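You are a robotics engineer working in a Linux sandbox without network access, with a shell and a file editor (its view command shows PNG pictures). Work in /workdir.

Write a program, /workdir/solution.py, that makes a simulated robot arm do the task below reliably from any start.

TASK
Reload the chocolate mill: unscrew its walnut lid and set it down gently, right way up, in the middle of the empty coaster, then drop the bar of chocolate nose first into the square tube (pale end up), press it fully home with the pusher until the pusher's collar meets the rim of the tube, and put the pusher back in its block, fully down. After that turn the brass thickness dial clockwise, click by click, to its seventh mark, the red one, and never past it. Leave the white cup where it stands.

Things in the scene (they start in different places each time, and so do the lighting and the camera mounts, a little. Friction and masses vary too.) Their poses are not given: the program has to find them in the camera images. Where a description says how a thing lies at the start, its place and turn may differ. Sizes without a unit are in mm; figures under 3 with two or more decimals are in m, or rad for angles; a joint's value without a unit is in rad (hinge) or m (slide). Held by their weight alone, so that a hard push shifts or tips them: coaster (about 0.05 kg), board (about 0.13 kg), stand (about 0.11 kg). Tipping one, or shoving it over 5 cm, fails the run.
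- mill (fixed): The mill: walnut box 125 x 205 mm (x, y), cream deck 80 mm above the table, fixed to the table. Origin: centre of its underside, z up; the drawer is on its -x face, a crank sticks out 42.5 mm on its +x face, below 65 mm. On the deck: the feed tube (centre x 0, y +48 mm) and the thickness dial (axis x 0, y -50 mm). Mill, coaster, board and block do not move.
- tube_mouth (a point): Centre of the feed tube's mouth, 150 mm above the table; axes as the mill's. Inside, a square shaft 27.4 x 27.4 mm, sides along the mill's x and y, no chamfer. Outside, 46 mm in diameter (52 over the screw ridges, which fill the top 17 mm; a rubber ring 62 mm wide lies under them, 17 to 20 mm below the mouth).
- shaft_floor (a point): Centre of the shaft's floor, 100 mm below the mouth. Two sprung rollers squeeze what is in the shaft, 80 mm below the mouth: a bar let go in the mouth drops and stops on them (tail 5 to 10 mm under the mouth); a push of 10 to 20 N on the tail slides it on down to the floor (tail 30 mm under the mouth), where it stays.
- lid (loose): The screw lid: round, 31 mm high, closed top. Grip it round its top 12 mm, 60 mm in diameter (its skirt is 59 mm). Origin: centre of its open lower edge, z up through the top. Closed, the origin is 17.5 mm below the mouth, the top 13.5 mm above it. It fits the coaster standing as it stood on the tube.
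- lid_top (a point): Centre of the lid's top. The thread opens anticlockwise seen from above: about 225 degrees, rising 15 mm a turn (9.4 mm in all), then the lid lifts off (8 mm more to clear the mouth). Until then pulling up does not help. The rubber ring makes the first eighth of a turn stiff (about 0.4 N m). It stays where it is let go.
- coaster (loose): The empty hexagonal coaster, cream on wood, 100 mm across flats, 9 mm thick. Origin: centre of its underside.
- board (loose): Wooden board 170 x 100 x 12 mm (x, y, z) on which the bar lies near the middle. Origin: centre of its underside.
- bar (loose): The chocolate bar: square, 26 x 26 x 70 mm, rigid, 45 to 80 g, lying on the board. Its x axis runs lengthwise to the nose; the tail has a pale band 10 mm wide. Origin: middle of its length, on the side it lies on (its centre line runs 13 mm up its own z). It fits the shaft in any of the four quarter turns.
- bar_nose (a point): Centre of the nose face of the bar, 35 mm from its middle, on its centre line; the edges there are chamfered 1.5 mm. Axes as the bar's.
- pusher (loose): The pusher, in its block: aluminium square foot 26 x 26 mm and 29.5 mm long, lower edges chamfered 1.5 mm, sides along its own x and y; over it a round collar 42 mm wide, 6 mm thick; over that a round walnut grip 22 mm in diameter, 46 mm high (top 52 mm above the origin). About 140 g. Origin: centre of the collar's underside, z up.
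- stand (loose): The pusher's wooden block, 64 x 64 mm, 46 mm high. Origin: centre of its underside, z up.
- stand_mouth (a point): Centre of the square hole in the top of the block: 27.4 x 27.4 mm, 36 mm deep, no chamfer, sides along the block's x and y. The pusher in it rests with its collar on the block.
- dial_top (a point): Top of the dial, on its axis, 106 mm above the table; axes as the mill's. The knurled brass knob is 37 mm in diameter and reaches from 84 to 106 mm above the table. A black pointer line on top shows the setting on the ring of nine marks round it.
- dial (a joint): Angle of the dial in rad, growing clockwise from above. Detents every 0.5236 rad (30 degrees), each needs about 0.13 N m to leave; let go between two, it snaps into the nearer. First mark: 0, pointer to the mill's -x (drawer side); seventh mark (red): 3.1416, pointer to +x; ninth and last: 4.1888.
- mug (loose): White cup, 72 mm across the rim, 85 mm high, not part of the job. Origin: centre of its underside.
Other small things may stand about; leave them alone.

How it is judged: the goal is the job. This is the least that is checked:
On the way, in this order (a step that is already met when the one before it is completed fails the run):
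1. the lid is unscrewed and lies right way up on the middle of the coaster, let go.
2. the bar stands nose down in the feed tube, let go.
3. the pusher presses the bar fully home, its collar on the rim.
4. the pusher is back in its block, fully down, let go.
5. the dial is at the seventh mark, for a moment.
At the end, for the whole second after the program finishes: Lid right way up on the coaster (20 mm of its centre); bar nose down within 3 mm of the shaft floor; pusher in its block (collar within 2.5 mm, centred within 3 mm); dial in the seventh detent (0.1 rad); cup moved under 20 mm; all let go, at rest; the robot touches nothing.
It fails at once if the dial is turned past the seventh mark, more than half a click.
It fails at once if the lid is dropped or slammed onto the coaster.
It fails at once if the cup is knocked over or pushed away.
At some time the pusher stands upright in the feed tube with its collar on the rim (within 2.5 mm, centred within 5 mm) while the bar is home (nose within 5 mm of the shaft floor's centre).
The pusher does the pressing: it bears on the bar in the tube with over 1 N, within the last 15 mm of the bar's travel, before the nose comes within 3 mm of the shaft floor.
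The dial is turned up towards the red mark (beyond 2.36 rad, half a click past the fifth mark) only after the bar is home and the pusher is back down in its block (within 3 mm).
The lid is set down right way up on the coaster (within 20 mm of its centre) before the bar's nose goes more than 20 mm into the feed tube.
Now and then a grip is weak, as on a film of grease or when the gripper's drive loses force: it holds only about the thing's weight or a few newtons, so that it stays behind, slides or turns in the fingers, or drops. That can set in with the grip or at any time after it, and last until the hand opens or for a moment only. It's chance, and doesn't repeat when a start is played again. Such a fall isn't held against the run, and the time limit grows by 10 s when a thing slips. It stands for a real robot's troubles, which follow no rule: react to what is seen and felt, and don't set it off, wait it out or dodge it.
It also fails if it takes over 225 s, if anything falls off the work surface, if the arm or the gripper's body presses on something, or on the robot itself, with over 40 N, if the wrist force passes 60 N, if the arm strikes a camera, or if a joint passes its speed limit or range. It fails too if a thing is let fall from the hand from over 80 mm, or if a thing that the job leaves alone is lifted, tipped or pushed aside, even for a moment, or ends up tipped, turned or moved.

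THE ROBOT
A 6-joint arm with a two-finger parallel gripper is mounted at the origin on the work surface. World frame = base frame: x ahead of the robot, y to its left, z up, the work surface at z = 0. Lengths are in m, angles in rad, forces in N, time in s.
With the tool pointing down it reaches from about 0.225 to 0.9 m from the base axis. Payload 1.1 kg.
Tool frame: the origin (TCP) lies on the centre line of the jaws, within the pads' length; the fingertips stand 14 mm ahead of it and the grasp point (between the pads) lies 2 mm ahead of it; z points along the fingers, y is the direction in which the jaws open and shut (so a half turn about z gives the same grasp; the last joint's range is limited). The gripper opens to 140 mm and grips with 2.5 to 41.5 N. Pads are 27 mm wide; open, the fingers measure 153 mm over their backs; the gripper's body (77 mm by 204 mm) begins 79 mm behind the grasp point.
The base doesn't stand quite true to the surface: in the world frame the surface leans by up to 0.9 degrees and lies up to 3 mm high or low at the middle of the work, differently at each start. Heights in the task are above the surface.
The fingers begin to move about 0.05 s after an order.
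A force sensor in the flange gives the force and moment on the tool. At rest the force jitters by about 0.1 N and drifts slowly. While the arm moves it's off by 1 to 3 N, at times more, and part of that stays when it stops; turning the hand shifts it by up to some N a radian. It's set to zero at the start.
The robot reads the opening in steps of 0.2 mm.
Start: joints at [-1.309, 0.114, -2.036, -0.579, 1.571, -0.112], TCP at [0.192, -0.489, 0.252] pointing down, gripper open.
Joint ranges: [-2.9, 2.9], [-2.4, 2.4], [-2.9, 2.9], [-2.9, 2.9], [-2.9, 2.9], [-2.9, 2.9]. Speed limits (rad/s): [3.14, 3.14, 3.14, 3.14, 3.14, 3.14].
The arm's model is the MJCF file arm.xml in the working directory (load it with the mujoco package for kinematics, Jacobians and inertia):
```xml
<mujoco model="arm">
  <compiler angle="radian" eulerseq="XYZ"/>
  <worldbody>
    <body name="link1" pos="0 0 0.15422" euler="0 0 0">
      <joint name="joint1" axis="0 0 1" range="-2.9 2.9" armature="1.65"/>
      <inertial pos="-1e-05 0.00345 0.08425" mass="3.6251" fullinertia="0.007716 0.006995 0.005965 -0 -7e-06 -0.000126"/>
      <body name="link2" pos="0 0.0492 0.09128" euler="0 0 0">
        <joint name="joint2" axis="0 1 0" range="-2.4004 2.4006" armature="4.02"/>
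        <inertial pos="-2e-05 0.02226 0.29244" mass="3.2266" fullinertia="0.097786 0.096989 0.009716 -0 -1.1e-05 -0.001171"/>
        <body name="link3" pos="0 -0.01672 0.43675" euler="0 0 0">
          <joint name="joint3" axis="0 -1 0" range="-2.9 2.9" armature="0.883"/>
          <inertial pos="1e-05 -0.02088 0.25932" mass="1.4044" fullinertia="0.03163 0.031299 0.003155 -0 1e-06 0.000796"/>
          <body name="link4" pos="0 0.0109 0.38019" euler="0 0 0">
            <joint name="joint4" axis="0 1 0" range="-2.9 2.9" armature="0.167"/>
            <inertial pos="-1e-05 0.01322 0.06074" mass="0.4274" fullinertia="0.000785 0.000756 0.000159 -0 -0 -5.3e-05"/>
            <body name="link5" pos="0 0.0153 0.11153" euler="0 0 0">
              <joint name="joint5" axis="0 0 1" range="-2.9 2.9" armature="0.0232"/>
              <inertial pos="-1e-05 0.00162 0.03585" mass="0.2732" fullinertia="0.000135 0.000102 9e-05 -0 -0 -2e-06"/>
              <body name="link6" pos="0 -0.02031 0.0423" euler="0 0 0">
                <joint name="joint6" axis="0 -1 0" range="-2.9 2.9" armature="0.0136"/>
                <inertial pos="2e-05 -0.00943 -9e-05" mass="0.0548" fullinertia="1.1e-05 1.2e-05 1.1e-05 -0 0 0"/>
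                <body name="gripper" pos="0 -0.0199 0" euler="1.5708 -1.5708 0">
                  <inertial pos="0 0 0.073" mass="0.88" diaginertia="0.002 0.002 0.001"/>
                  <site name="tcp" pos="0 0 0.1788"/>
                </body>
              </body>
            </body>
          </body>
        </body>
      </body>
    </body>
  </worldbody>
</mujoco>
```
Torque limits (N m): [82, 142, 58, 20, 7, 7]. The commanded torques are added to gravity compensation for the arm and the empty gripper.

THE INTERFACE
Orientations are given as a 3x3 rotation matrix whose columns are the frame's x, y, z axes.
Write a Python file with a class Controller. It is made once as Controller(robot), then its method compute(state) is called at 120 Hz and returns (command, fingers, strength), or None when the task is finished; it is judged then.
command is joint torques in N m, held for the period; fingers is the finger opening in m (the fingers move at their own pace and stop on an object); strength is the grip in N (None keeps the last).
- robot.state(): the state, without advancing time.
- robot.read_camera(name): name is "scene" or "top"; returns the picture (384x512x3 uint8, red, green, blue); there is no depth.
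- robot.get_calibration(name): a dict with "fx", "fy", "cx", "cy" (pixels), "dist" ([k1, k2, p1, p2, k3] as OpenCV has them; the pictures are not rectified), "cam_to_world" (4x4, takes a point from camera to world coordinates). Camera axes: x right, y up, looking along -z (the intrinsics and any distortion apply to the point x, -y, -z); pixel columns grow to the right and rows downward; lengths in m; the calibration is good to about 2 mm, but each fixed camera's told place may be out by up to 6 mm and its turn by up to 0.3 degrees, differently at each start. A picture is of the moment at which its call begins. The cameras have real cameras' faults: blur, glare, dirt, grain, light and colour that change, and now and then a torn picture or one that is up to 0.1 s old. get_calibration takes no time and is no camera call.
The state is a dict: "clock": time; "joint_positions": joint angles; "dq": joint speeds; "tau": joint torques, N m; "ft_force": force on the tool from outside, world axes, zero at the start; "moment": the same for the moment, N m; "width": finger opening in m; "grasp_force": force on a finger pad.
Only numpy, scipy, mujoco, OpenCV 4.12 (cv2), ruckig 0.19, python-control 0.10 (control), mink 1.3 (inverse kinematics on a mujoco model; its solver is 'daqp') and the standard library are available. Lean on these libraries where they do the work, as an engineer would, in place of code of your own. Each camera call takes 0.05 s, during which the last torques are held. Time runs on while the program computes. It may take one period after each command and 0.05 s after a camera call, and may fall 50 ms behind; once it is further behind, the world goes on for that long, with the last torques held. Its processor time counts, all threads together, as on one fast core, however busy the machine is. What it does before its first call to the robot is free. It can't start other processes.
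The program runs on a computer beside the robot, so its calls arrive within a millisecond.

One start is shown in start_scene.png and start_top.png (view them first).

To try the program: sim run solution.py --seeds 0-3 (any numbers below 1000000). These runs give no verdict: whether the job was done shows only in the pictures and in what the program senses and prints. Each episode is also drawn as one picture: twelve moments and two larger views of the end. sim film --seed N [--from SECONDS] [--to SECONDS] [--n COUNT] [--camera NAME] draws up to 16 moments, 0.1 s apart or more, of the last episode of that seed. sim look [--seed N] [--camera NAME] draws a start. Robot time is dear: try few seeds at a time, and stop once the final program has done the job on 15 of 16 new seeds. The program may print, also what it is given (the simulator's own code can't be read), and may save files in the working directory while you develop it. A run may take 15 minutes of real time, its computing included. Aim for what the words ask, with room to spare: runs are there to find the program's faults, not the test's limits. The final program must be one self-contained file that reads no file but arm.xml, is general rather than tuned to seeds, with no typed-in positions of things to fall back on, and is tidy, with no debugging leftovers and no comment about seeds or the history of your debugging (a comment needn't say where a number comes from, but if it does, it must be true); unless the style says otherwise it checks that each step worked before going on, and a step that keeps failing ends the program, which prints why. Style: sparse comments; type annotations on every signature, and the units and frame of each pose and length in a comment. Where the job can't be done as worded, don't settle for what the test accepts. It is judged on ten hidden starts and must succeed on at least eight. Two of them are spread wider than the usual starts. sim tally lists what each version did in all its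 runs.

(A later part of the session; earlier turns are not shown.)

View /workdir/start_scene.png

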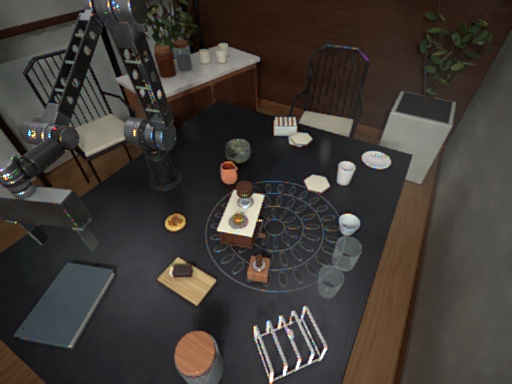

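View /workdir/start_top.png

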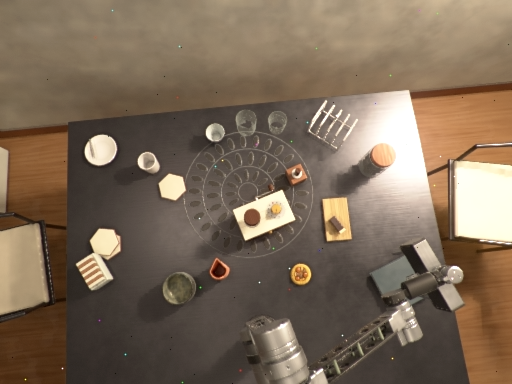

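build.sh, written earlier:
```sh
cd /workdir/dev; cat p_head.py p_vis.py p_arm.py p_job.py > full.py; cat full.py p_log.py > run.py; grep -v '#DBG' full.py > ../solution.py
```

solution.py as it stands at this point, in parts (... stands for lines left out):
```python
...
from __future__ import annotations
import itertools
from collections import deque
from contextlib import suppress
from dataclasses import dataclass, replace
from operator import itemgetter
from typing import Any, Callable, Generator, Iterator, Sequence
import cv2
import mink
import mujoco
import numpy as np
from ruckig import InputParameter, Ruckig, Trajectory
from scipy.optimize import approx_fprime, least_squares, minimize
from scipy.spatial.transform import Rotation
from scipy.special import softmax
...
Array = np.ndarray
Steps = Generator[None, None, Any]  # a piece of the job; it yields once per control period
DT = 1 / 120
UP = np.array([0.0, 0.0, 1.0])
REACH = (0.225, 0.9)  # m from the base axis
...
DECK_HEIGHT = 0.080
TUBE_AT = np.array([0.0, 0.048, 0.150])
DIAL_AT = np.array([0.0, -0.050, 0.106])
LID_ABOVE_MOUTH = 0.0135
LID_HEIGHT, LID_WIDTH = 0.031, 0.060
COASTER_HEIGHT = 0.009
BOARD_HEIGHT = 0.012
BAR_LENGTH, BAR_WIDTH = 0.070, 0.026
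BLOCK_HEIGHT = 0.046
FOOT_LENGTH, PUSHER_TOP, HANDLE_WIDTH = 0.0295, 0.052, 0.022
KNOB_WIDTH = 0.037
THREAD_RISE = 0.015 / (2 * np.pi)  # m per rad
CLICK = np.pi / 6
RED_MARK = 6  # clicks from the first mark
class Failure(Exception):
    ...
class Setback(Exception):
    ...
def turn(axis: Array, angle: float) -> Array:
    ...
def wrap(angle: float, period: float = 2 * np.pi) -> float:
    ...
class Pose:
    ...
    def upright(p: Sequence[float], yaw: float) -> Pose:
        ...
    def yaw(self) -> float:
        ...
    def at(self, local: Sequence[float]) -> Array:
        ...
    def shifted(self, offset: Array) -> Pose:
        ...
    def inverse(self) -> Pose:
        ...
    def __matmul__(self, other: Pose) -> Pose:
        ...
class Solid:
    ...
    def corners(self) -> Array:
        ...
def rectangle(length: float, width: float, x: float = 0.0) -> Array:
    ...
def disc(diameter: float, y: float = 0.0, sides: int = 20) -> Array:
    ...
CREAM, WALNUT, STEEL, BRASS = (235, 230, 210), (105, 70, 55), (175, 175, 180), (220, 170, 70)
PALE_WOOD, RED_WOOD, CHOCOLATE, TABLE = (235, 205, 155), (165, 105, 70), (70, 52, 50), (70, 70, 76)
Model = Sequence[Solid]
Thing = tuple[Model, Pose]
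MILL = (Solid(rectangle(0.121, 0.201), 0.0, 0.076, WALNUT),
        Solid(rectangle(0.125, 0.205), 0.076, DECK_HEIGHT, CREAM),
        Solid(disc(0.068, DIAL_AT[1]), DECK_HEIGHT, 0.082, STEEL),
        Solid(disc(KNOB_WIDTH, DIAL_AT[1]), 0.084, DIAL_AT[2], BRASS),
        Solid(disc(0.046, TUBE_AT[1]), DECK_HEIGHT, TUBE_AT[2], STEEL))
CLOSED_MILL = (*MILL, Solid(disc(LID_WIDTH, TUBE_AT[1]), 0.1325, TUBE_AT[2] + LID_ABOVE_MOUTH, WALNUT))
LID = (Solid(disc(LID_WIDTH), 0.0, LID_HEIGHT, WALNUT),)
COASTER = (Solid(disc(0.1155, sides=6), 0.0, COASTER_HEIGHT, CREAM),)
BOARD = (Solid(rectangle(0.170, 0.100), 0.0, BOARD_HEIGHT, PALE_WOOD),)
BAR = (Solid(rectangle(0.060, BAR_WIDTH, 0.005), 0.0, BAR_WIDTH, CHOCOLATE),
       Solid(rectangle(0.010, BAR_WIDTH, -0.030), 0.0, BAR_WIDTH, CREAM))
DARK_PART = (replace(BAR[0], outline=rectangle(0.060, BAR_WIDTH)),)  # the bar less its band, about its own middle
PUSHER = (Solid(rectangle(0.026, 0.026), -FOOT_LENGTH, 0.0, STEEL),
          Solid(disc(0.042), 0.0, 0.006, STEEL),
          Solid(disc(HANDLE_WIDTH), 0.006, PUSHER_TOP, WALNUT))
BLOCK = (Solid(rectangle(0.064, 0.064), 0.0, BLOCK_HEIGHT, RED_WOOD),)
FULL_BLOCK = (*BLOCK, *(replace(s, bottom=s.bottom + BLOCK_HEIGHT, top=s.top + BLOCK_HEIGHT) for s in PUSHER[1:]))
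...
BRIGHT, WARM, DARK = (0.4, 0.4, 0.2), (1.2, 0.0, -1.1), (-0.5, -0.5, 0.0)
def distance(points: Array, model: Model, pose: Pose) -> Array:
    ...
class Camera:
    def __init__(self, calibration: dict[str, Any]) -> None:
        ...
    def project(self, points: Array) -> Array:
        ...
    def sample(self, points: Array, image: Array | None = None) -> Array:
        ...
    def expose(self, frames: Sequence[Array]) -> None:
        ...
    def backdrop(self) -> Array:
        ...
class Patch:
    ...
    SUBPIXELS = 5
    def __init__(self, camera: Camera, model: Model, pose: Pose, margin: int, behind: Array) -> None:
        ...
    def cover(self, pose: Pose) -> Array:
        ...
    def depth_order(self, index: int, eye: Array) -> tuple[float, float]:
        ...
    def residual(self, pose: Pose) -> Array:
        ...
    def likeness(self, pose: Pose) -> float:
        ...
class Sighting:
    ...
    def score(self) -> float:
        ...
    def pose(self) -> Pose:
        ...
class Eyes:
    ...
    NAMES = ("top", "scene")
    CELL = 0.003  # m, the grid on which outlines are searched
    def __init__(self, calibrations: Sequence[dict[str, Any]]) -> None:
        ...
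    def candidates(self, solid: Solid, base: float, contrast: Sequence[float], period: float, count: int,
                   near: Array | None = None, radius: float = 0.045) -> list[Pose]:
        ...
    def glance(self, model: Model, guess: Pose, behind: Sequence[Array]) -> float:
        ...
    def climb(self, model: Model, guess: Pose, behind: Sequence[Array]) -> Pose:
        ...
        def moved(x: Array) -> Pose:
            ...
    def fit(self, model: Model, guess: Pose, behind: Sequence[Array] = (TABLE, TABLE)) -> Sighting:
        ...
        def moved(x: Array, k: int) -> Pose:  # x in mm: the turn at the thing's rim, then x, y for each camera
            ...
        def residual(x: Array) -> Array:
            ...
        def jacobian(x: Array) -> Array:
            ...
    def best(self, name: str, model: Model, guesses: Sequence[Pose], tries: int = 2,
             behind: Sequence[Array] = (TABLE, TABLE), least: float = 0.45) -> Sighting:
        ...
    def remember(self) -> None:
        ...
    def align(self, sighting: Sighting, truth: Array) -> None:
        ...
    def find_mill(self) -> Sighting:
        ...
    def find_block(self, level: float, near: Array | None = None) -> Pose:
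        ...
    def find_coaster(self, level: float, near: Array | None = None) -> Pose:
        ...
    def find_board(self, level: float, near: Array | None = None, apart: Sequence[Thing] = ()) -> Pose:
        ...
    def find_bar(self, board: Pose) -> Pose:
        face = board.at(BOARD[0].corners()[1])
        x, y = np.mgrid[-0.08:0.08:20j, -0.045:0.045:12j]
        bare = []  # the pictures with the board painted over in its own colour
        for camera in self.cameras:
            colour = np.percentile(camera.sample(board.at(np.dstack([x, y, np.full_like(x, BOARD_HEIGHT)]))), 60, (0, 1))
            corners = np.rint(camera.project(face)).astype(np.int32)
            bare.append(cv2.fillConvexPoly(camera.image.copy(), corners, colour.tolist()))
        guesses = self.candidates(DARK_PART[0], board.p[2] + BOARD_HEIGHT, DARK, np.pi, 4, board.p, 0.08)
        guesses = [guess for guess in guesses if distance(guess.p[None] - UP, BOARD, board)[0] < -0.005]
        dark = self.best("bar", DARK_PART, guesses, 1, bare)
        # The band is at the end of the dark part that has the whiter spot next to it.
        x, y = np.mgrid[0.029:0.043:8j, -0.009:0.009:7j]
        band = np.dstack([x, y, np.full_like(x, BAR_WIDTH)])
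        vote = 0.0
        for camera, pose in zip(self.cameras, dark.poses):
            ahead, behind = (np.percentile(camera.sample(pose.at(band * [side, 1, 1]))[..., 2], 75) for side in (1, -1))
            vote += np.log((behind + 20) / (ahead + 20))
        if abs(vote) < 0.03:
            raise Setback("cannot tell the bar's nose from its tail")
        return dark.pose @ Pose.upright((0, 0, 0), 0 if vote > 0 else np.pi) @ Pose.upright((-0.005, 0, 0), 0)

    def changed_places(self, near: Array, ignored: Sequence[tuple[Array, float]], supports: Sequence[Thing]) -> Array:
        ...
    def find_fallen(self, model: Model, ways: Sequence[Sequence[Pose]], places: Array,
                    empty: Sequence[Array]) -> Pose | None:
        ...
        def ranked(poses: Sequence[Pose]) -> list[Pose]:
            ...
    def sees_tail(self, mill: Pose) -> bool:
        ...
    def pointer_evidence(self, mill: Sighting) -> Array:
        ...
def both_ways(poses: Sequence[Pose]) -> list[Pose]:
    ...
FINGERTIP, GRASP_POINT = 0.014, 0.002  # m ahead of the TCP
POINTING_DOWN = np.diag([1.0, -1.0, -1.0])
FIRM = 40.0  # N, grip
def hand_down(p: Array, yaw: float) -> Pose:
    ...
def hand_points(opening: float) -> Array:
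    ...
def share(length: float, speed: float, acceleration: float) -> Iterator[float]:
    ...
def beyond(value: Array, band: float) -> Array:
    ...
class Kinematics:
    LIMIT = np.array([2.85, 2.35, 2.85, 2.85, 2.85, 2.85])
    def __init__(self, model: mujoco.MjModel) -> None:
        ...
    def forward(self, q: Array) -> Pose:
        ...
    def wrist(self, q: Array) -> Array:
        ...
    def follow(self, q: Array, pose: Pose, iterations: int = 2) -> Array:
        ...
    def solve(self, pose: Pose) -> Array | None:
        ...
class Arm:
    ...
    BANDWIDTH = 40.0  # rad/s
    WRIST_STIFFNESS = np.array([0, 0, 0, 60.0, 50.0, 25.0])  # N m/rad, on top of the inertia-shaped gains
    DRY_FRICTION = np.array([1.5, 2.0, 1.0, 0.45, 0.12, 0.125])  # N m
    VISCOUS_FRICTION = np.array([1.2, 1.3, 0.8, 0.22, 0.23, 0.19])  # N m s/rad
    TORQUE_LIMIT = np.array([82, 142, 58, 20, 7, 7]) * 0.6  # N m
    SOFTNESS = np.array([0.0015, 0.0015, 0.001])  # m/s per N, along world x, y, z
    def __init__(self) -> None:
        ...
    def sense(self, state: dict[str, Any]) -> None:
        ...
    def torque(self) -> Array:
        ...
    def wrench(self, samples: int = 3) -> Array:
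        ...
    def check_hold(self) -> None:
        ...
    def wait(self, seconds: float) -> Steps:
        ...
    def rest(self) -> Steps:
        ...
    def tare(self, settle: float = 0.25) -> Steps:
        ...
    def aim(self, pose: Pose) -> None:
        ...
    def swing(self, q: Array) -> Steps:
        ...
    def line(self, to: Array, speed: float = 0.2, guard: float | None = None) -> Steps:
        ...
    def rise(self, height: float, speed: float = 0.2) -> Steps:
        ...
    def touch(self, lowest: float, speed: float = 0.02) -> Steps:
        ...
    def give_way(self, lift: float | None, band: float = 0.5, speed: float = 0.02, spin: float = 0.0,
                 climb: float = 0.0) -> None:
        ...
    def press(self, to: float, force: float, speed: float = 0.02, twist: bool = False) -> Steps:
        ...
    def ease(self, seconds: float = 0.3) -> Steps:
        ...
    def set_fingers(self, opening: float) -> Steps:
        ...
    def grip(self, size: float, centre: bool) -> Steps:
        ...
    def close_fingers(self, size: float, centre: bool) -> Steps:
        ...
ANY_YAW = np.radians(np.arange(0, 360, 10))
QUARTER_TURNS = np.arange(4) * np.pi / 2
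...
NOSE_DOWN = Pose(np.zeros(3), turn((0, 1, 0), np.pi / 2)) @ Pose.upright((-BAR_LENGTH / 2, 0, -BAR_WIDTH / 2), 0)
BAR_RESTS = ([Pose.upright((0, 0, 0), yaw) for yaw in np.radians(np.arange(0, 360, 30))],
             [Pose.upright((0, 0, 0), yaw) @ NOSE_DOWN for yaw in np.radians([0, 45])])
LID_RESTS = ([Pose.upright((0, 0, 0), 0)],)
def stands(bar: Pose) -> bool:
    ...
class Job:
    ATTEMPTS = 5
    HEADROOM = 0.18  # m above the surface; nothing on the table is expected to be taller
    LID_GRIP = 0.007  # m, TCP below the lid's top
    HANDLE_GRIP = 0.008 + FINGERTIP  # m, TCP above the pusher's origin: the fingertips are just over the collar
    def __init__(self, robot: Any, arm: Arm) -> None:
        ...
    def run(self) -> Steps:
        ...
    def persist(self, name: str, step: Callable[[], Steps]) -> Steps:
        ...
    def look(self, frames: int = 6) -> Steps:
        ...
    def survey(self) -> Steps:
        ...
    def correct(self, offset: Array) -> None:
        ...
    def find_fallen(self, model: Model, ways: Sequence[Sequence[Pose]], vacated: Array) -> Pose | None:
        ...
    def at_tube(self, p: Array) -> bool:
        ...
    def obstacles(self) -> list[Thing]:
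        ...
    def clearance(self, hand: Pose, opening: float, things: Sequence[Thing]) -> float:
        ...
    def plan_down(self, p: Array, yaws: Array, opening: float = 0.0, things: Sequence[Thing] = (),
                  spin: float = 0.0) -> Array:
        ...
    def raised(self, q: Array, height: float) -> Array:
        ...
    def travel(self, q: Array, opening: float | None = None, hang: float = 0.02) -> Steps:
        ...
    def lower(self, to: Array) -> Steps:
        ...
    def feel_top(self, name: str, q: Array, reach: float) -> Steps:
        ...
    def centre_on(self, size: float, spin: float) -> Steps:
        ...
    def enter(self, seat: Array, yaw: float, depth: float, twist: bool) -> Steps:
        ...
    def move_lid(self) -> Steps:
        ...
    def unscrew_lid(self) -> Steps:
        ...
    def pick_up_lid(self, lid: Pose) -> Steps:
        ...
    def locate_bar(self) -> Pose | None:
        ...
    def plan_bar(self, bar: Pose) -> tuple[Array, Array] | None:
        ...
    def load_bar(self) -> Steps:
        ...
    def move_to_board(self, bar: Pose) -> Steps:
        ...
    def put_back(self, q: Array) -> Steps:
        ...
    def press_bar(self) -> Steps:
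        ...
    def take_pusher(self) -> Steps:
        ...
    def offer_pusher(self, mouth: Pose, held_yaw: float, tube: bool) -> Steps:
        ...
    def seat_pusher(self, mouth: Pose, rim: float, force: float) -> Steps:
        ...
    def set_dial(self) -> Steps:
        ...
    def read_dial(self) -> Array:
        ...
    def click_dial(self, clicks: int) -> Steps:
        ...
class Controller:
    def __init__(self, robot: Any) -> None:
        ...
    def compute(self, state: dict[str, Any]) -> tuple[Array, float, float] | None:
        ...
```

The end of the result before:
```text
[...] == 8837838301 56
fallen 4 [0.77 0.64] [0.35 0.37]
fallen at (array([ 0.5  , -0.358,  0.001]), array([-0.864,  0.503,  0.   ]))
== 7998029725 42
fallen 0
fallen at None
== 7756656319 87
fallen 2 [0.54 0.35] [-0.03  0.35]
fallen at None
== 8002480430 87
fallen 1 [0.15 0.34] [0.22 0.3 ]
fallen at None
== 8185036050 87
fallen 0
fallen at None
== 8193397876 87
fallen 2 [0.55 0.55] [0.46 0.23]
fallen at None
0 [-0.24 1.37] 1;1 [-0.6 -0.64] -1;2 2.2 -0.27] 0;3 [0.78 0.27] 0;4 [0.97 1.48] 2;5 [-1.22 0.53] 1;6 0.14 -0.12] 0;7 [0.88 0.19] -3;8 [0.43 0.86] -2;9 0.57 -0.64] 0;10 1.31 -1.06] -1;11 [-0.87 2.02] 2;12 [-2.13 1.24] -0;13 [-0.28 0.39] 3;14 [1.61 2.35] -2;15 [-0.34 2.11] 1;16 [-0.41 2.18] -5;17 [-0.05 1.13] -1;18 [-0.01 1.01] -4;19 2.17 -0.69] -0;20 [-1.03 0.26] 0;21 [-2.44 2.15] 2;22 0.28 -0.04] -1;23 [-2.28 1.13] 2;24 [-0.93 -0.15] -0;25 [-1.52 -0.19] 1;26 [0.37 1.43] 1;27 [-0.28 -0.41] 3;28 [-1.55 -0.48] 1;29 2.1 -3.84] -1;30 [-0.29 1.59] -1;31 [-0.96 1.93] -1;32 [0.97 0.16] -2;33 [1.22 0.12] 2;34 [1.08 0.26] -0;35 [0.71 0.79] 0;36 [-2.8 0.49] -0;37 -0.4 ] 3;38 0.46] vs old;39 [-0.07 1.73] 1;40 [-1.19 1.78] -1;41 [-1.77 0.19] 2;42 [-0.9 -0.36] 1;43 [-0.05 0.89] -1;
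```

```bash
cd /workdir/dev; python3 t10.py | grep "^29 \|^38 \|^20 \|FAIL"; cd ..; grep -n "DBG" solution.py; awk 'length>120{print FNR": "length}' solution.py; python3 - <<'E'
import ast,re
src=open('/workdir/solution.py').read(); t=ast.parse(src)
for n in ast.walk(t):
    if isinstance(n,ast.FunctionDef):
        if n.returns is None or any(a.annotation is None and a.arg!='self' for a in n.args.args): print('unannotated',n.name)
        if len(re.findall(r'\b'+n.name+r'\b',src))<2: print('unused',n.name)
for name in set(re.findall(r'\b[A-Z][A-Z_]{2,}\b',src)):
    if len(re.findall(r'\b'+name+r'\b',src))<2: print('unused',name)
E
grep -n "^from\|^import" solution.py; awk 'length>120' solution.py
```

```text
20 board [ 0.36 -0.35] [0.64 0.74] alt [0.67] bar [0.7  0.51] votes [-0.05 -0.02] vs old [-1.03  0.26] 0
29 board [ 0.47 -0.34] [0.79 0.73] alt [0.83] bar [0.5 0.6] votes [-0.14 -0.17] vs old [ 2.1  -3.84] -1
38 board [ 0.36 -0.36] [0.5 0.7] alt [0.83] bar [0.66 0.67] votes [0.48 0.46] vs old 
410: 121
unused __matmul__
unused compute
unused BORDER_REPLICATE
unused MORPH_ELLIPSE
unused INTER_LINEAR
unused INTER_AREA
6:from __future__ import annotations
8:import itertools
9:from collections import deque
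10:from contextlib import suppress
11:from dataclasses import dataclass, replace
12:from operator import itemgetter
13:from typing import Any, Callable, Generator, Iterator, Sequence
15:import cv2
16:import mink
17:import mujoco
18:import numpy as np
19:from ruckig import InputParameter, Ruckig, Trajectory
20:from scipy.optimize import approx_fprime, least_squares, minimize
21:from scipy.spatial.transform import Rotation
22:from scipy.special import softmax
            colour = np.percentile(camera.sample(board.at(np.dstack([x, y, np.full_like(x, BOARD_HEIGHT)]))), 60, (0, 1))
```

```bash
cd /workdir/dev; python3 - <<'E'
s=open('p_vis.py').read()
s=s.replace('''        bare = []  # the''','''        spots = board.at(np.dstack([x, y, np.full_like(x, BOARD_HEIGHT)]))
        bare = []  # the''').replace("camera.sample(board.at(np.dstack([x, y, np.full_like(x, BOARD_HEIGHT)]))), 60","camera.sample(spots), 60")
open('p_vis.py','w').write(s)
E
sh build.sh; cd ..; md5sum solution.py; time sim run solution.py --seeds 200-207
```

```text
f816a6555be5993365c7ab624190fa96  solution.py
seed 200: ran (113.51 s, 1.61 s of it while the program computed)
  peaks (forces smoothed over 0.04 s; joint_speed as a share of its limit): {'wrist_N': 26.59, 'joint_speed': 0.77}
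  printed:
    The lid is on the coaster, 2 mm from its middle.
    The pusher's foot is 29.7 mm into the tube at 29 N.
    The pusher's foot is 29.5 mm into the block at 8 N.
    The dial looks to be on mark 2; all told it is on 2.
    The dial looks to be on mark 6; all told it is on 6.
    The dial looks to be on mark 7; all told it is on 7.
    Done: lid on the coaster, bar pressed home, pusher in its block, dial on the red mark.
seed 201: ran (115.21 s, 2.21 s of it while the program computed)
  peaks (forces smoothed over 0.04 s; joint_speed as a share of its limit): {'wrist_N': 26.82, 'joint_speed': 0.81}
  printed:
    Poor grip (60 mm, 4 N); opening the fingers.
    The lid is on the coaster, 0 mm from its middle.
    The pusher's foot is 29.7 mm into the tube at 29 N.
    The pusher's foot is 29.6 mm into the block at 9 N.
    The dial looks to be on mark 2; all told it is on 2.
    The dial looks to be on mark 6; all told it is on 6.
    The dial looks to be on mark 7; all told it is on 7.
    Done: lid on the coaster, bar pressed home, pusher in its block, dial on the red mark.
seed 202: ran (113.9 s, 2.08 s of it while the program computed)
  peaks (forces smoothed over 0.04 s; joint_speed as a share of its limit): {'wrist_N': 26.85, 'joint_speed': 0.74}
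  printed:
    The lid is on the coaster, 1 mm from its middle.
    Poor grip (22 mm, 12 N); opening the fingers.
    Poor grip (22 mm, 8 N); opening the fingers.
    The pusher's foot is 29.7 mm into the tube at 29 N.
    The pusher's foot is 29.5 mm into the block at 9 N.
    The dial looks to be on mark 4; all told it is on 4.
    The dial looks to be on mark 6; all told it is on 6.
    The dial looks to be on mark 7; all told it is on 7.
    Done: lid on the coaster, bar pressed home, pusher in its block, dial on the red mark.
seed 203: ran (117.15 s, 1.77 s of it while the program computed)
  peaks (forces smoothed over 0.04 s; joint_speed as a share of its limit): {'wrist_N': 26.79, 'joint_speed': 0.83}
  printed:
    Poor grip (60 mm, 7 N); opening the fingers.
    The lid is on the coaster, 3 mm from its middle.
    The pusher's foot is 29.6 mm into the tube at 28 N.
    The pusher's foot is 29.5 mm into the block at 8 N.
    The dial looks to be on mark 1; all told it is on 1.
    The dial looks to be on mark 6; all told it is on 6.
    The dial looks to be on mark 7; all told it is on 7.
    Done: lid on the coaster, bar pressed home, pusher in its block, dial on the red mark.
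seed 204: ran (114.12 s, 2.47 s of it while the program computed)
  peaks (forces smoothed over 0.04 s; joint_speed as a share of its limit): {'wrist_N': 27.13, 'joint_speed': 0.83}
  printed:
    The lid is on the coaster, 2 mm from its middle.
    The pusher's foot is 29.7 mm into the tube at 29 N.
    The pusher's foot is 29.5 mm into the block at 9 N.
    The dial looks to be on mark 1; all told it is on 1.
    The dial looks to be on mark 6; all told it is on 6.
    The dial looks to be on mark 7; all told it is on 7.
    Done: lid on the coaster, bar pressed home, pusher in its block, dial on the red mark.
seed 205: ran (112.62 s, 1.63 s of it while the program computed)
  peaks (forces smoothed over 0.04 s; joint_speed as a share of its limit): {'wrist_N': 26.57, 'joint_speed': 0.83}
  printed:
    The lid is on the coaster, 1 mm from its middle.
    The pusher's foot is 31.6 mm into the tube at 29 N.
    The pusher's foot is 29.6 mm into the block at 8 N.
    The dial looks to be on mark 3; all told it is on 3.
    The dial looks to be on mark 6; all told it is on 6.
    The dial looks to be on mark 7; all told it is on 7.
    Done: lid on the coaster, bar pressed home, pusher in its block, dial on the red mark.
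seed 206: ran (111.53 s, 1.46 s of it while the program computed)
  peaks (forces smoothed over 0.04 s; joint_speed as a share of its limit): {'wrist_N': 27.02, 'joint_speed': 0.83}
  printed:
    The lid is on the coaster, 2 mm from its middle.
    The pusher's foot is 29.7 mm into the tube at 29 N.
    The pusher's foot is 29.5 mm into the block at 9 N.
    The dial looks to be on mark 2; all told it is on 2.
    The dial looks to be on mark 6; all told it is on 6.
    The dial looks to be on mark 7; all told it is on 7.
    Done: lid on the coaster, bar pressed home, pusher in its block, dial on the red mark.
seed 207: ran (113.93 s, 1.57 s of it while the program computed)
  peaks (forces smoothed over 0.04 s; joint_speed as a share of its limit): {'wrist_N': 26.4, 'joint_speed': 0.83}
  printed:
    The lid is on the coaster, 2 mm from its middle.
    The pusher's foot is 29.6 mm into the tube at 28 N.
    The pusher's foot is 29.6 mm into the block at 9 N.
    The dial looks to be on mark 1; all told it is on 1.
    The dial looks to be on mark 6; all told it is on 6.
    The dial looks to be on mark 7; all told it is on 7.
    Done: lid on the coaster, bar pressed home, pusher in its block, dial on the red mark.
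seed 200 drawn, picture: /workdir/pics/film_70_200.png
seed 201 drawn, picture: /workdir/pics/film_70_201.png
seed 202 drawn, picture: /workdir/pics/film_70_202.png
seed 203 drawn, picture: /workdir/pics/film_70_203.png
seed 204 drawn, picture: /workdir/pics/film_70_204.png
seed 205 drawn, picture: /workdir/pics/film_70_205.png
seed 206 drawn, picture: /workdir/pics/film_70_206.png
seed 207 drawn, picture: /workdir/pics/film_70_207.png
8 run

real	6m42.133s
user	0m0.035s
sys	0m0.004s
```

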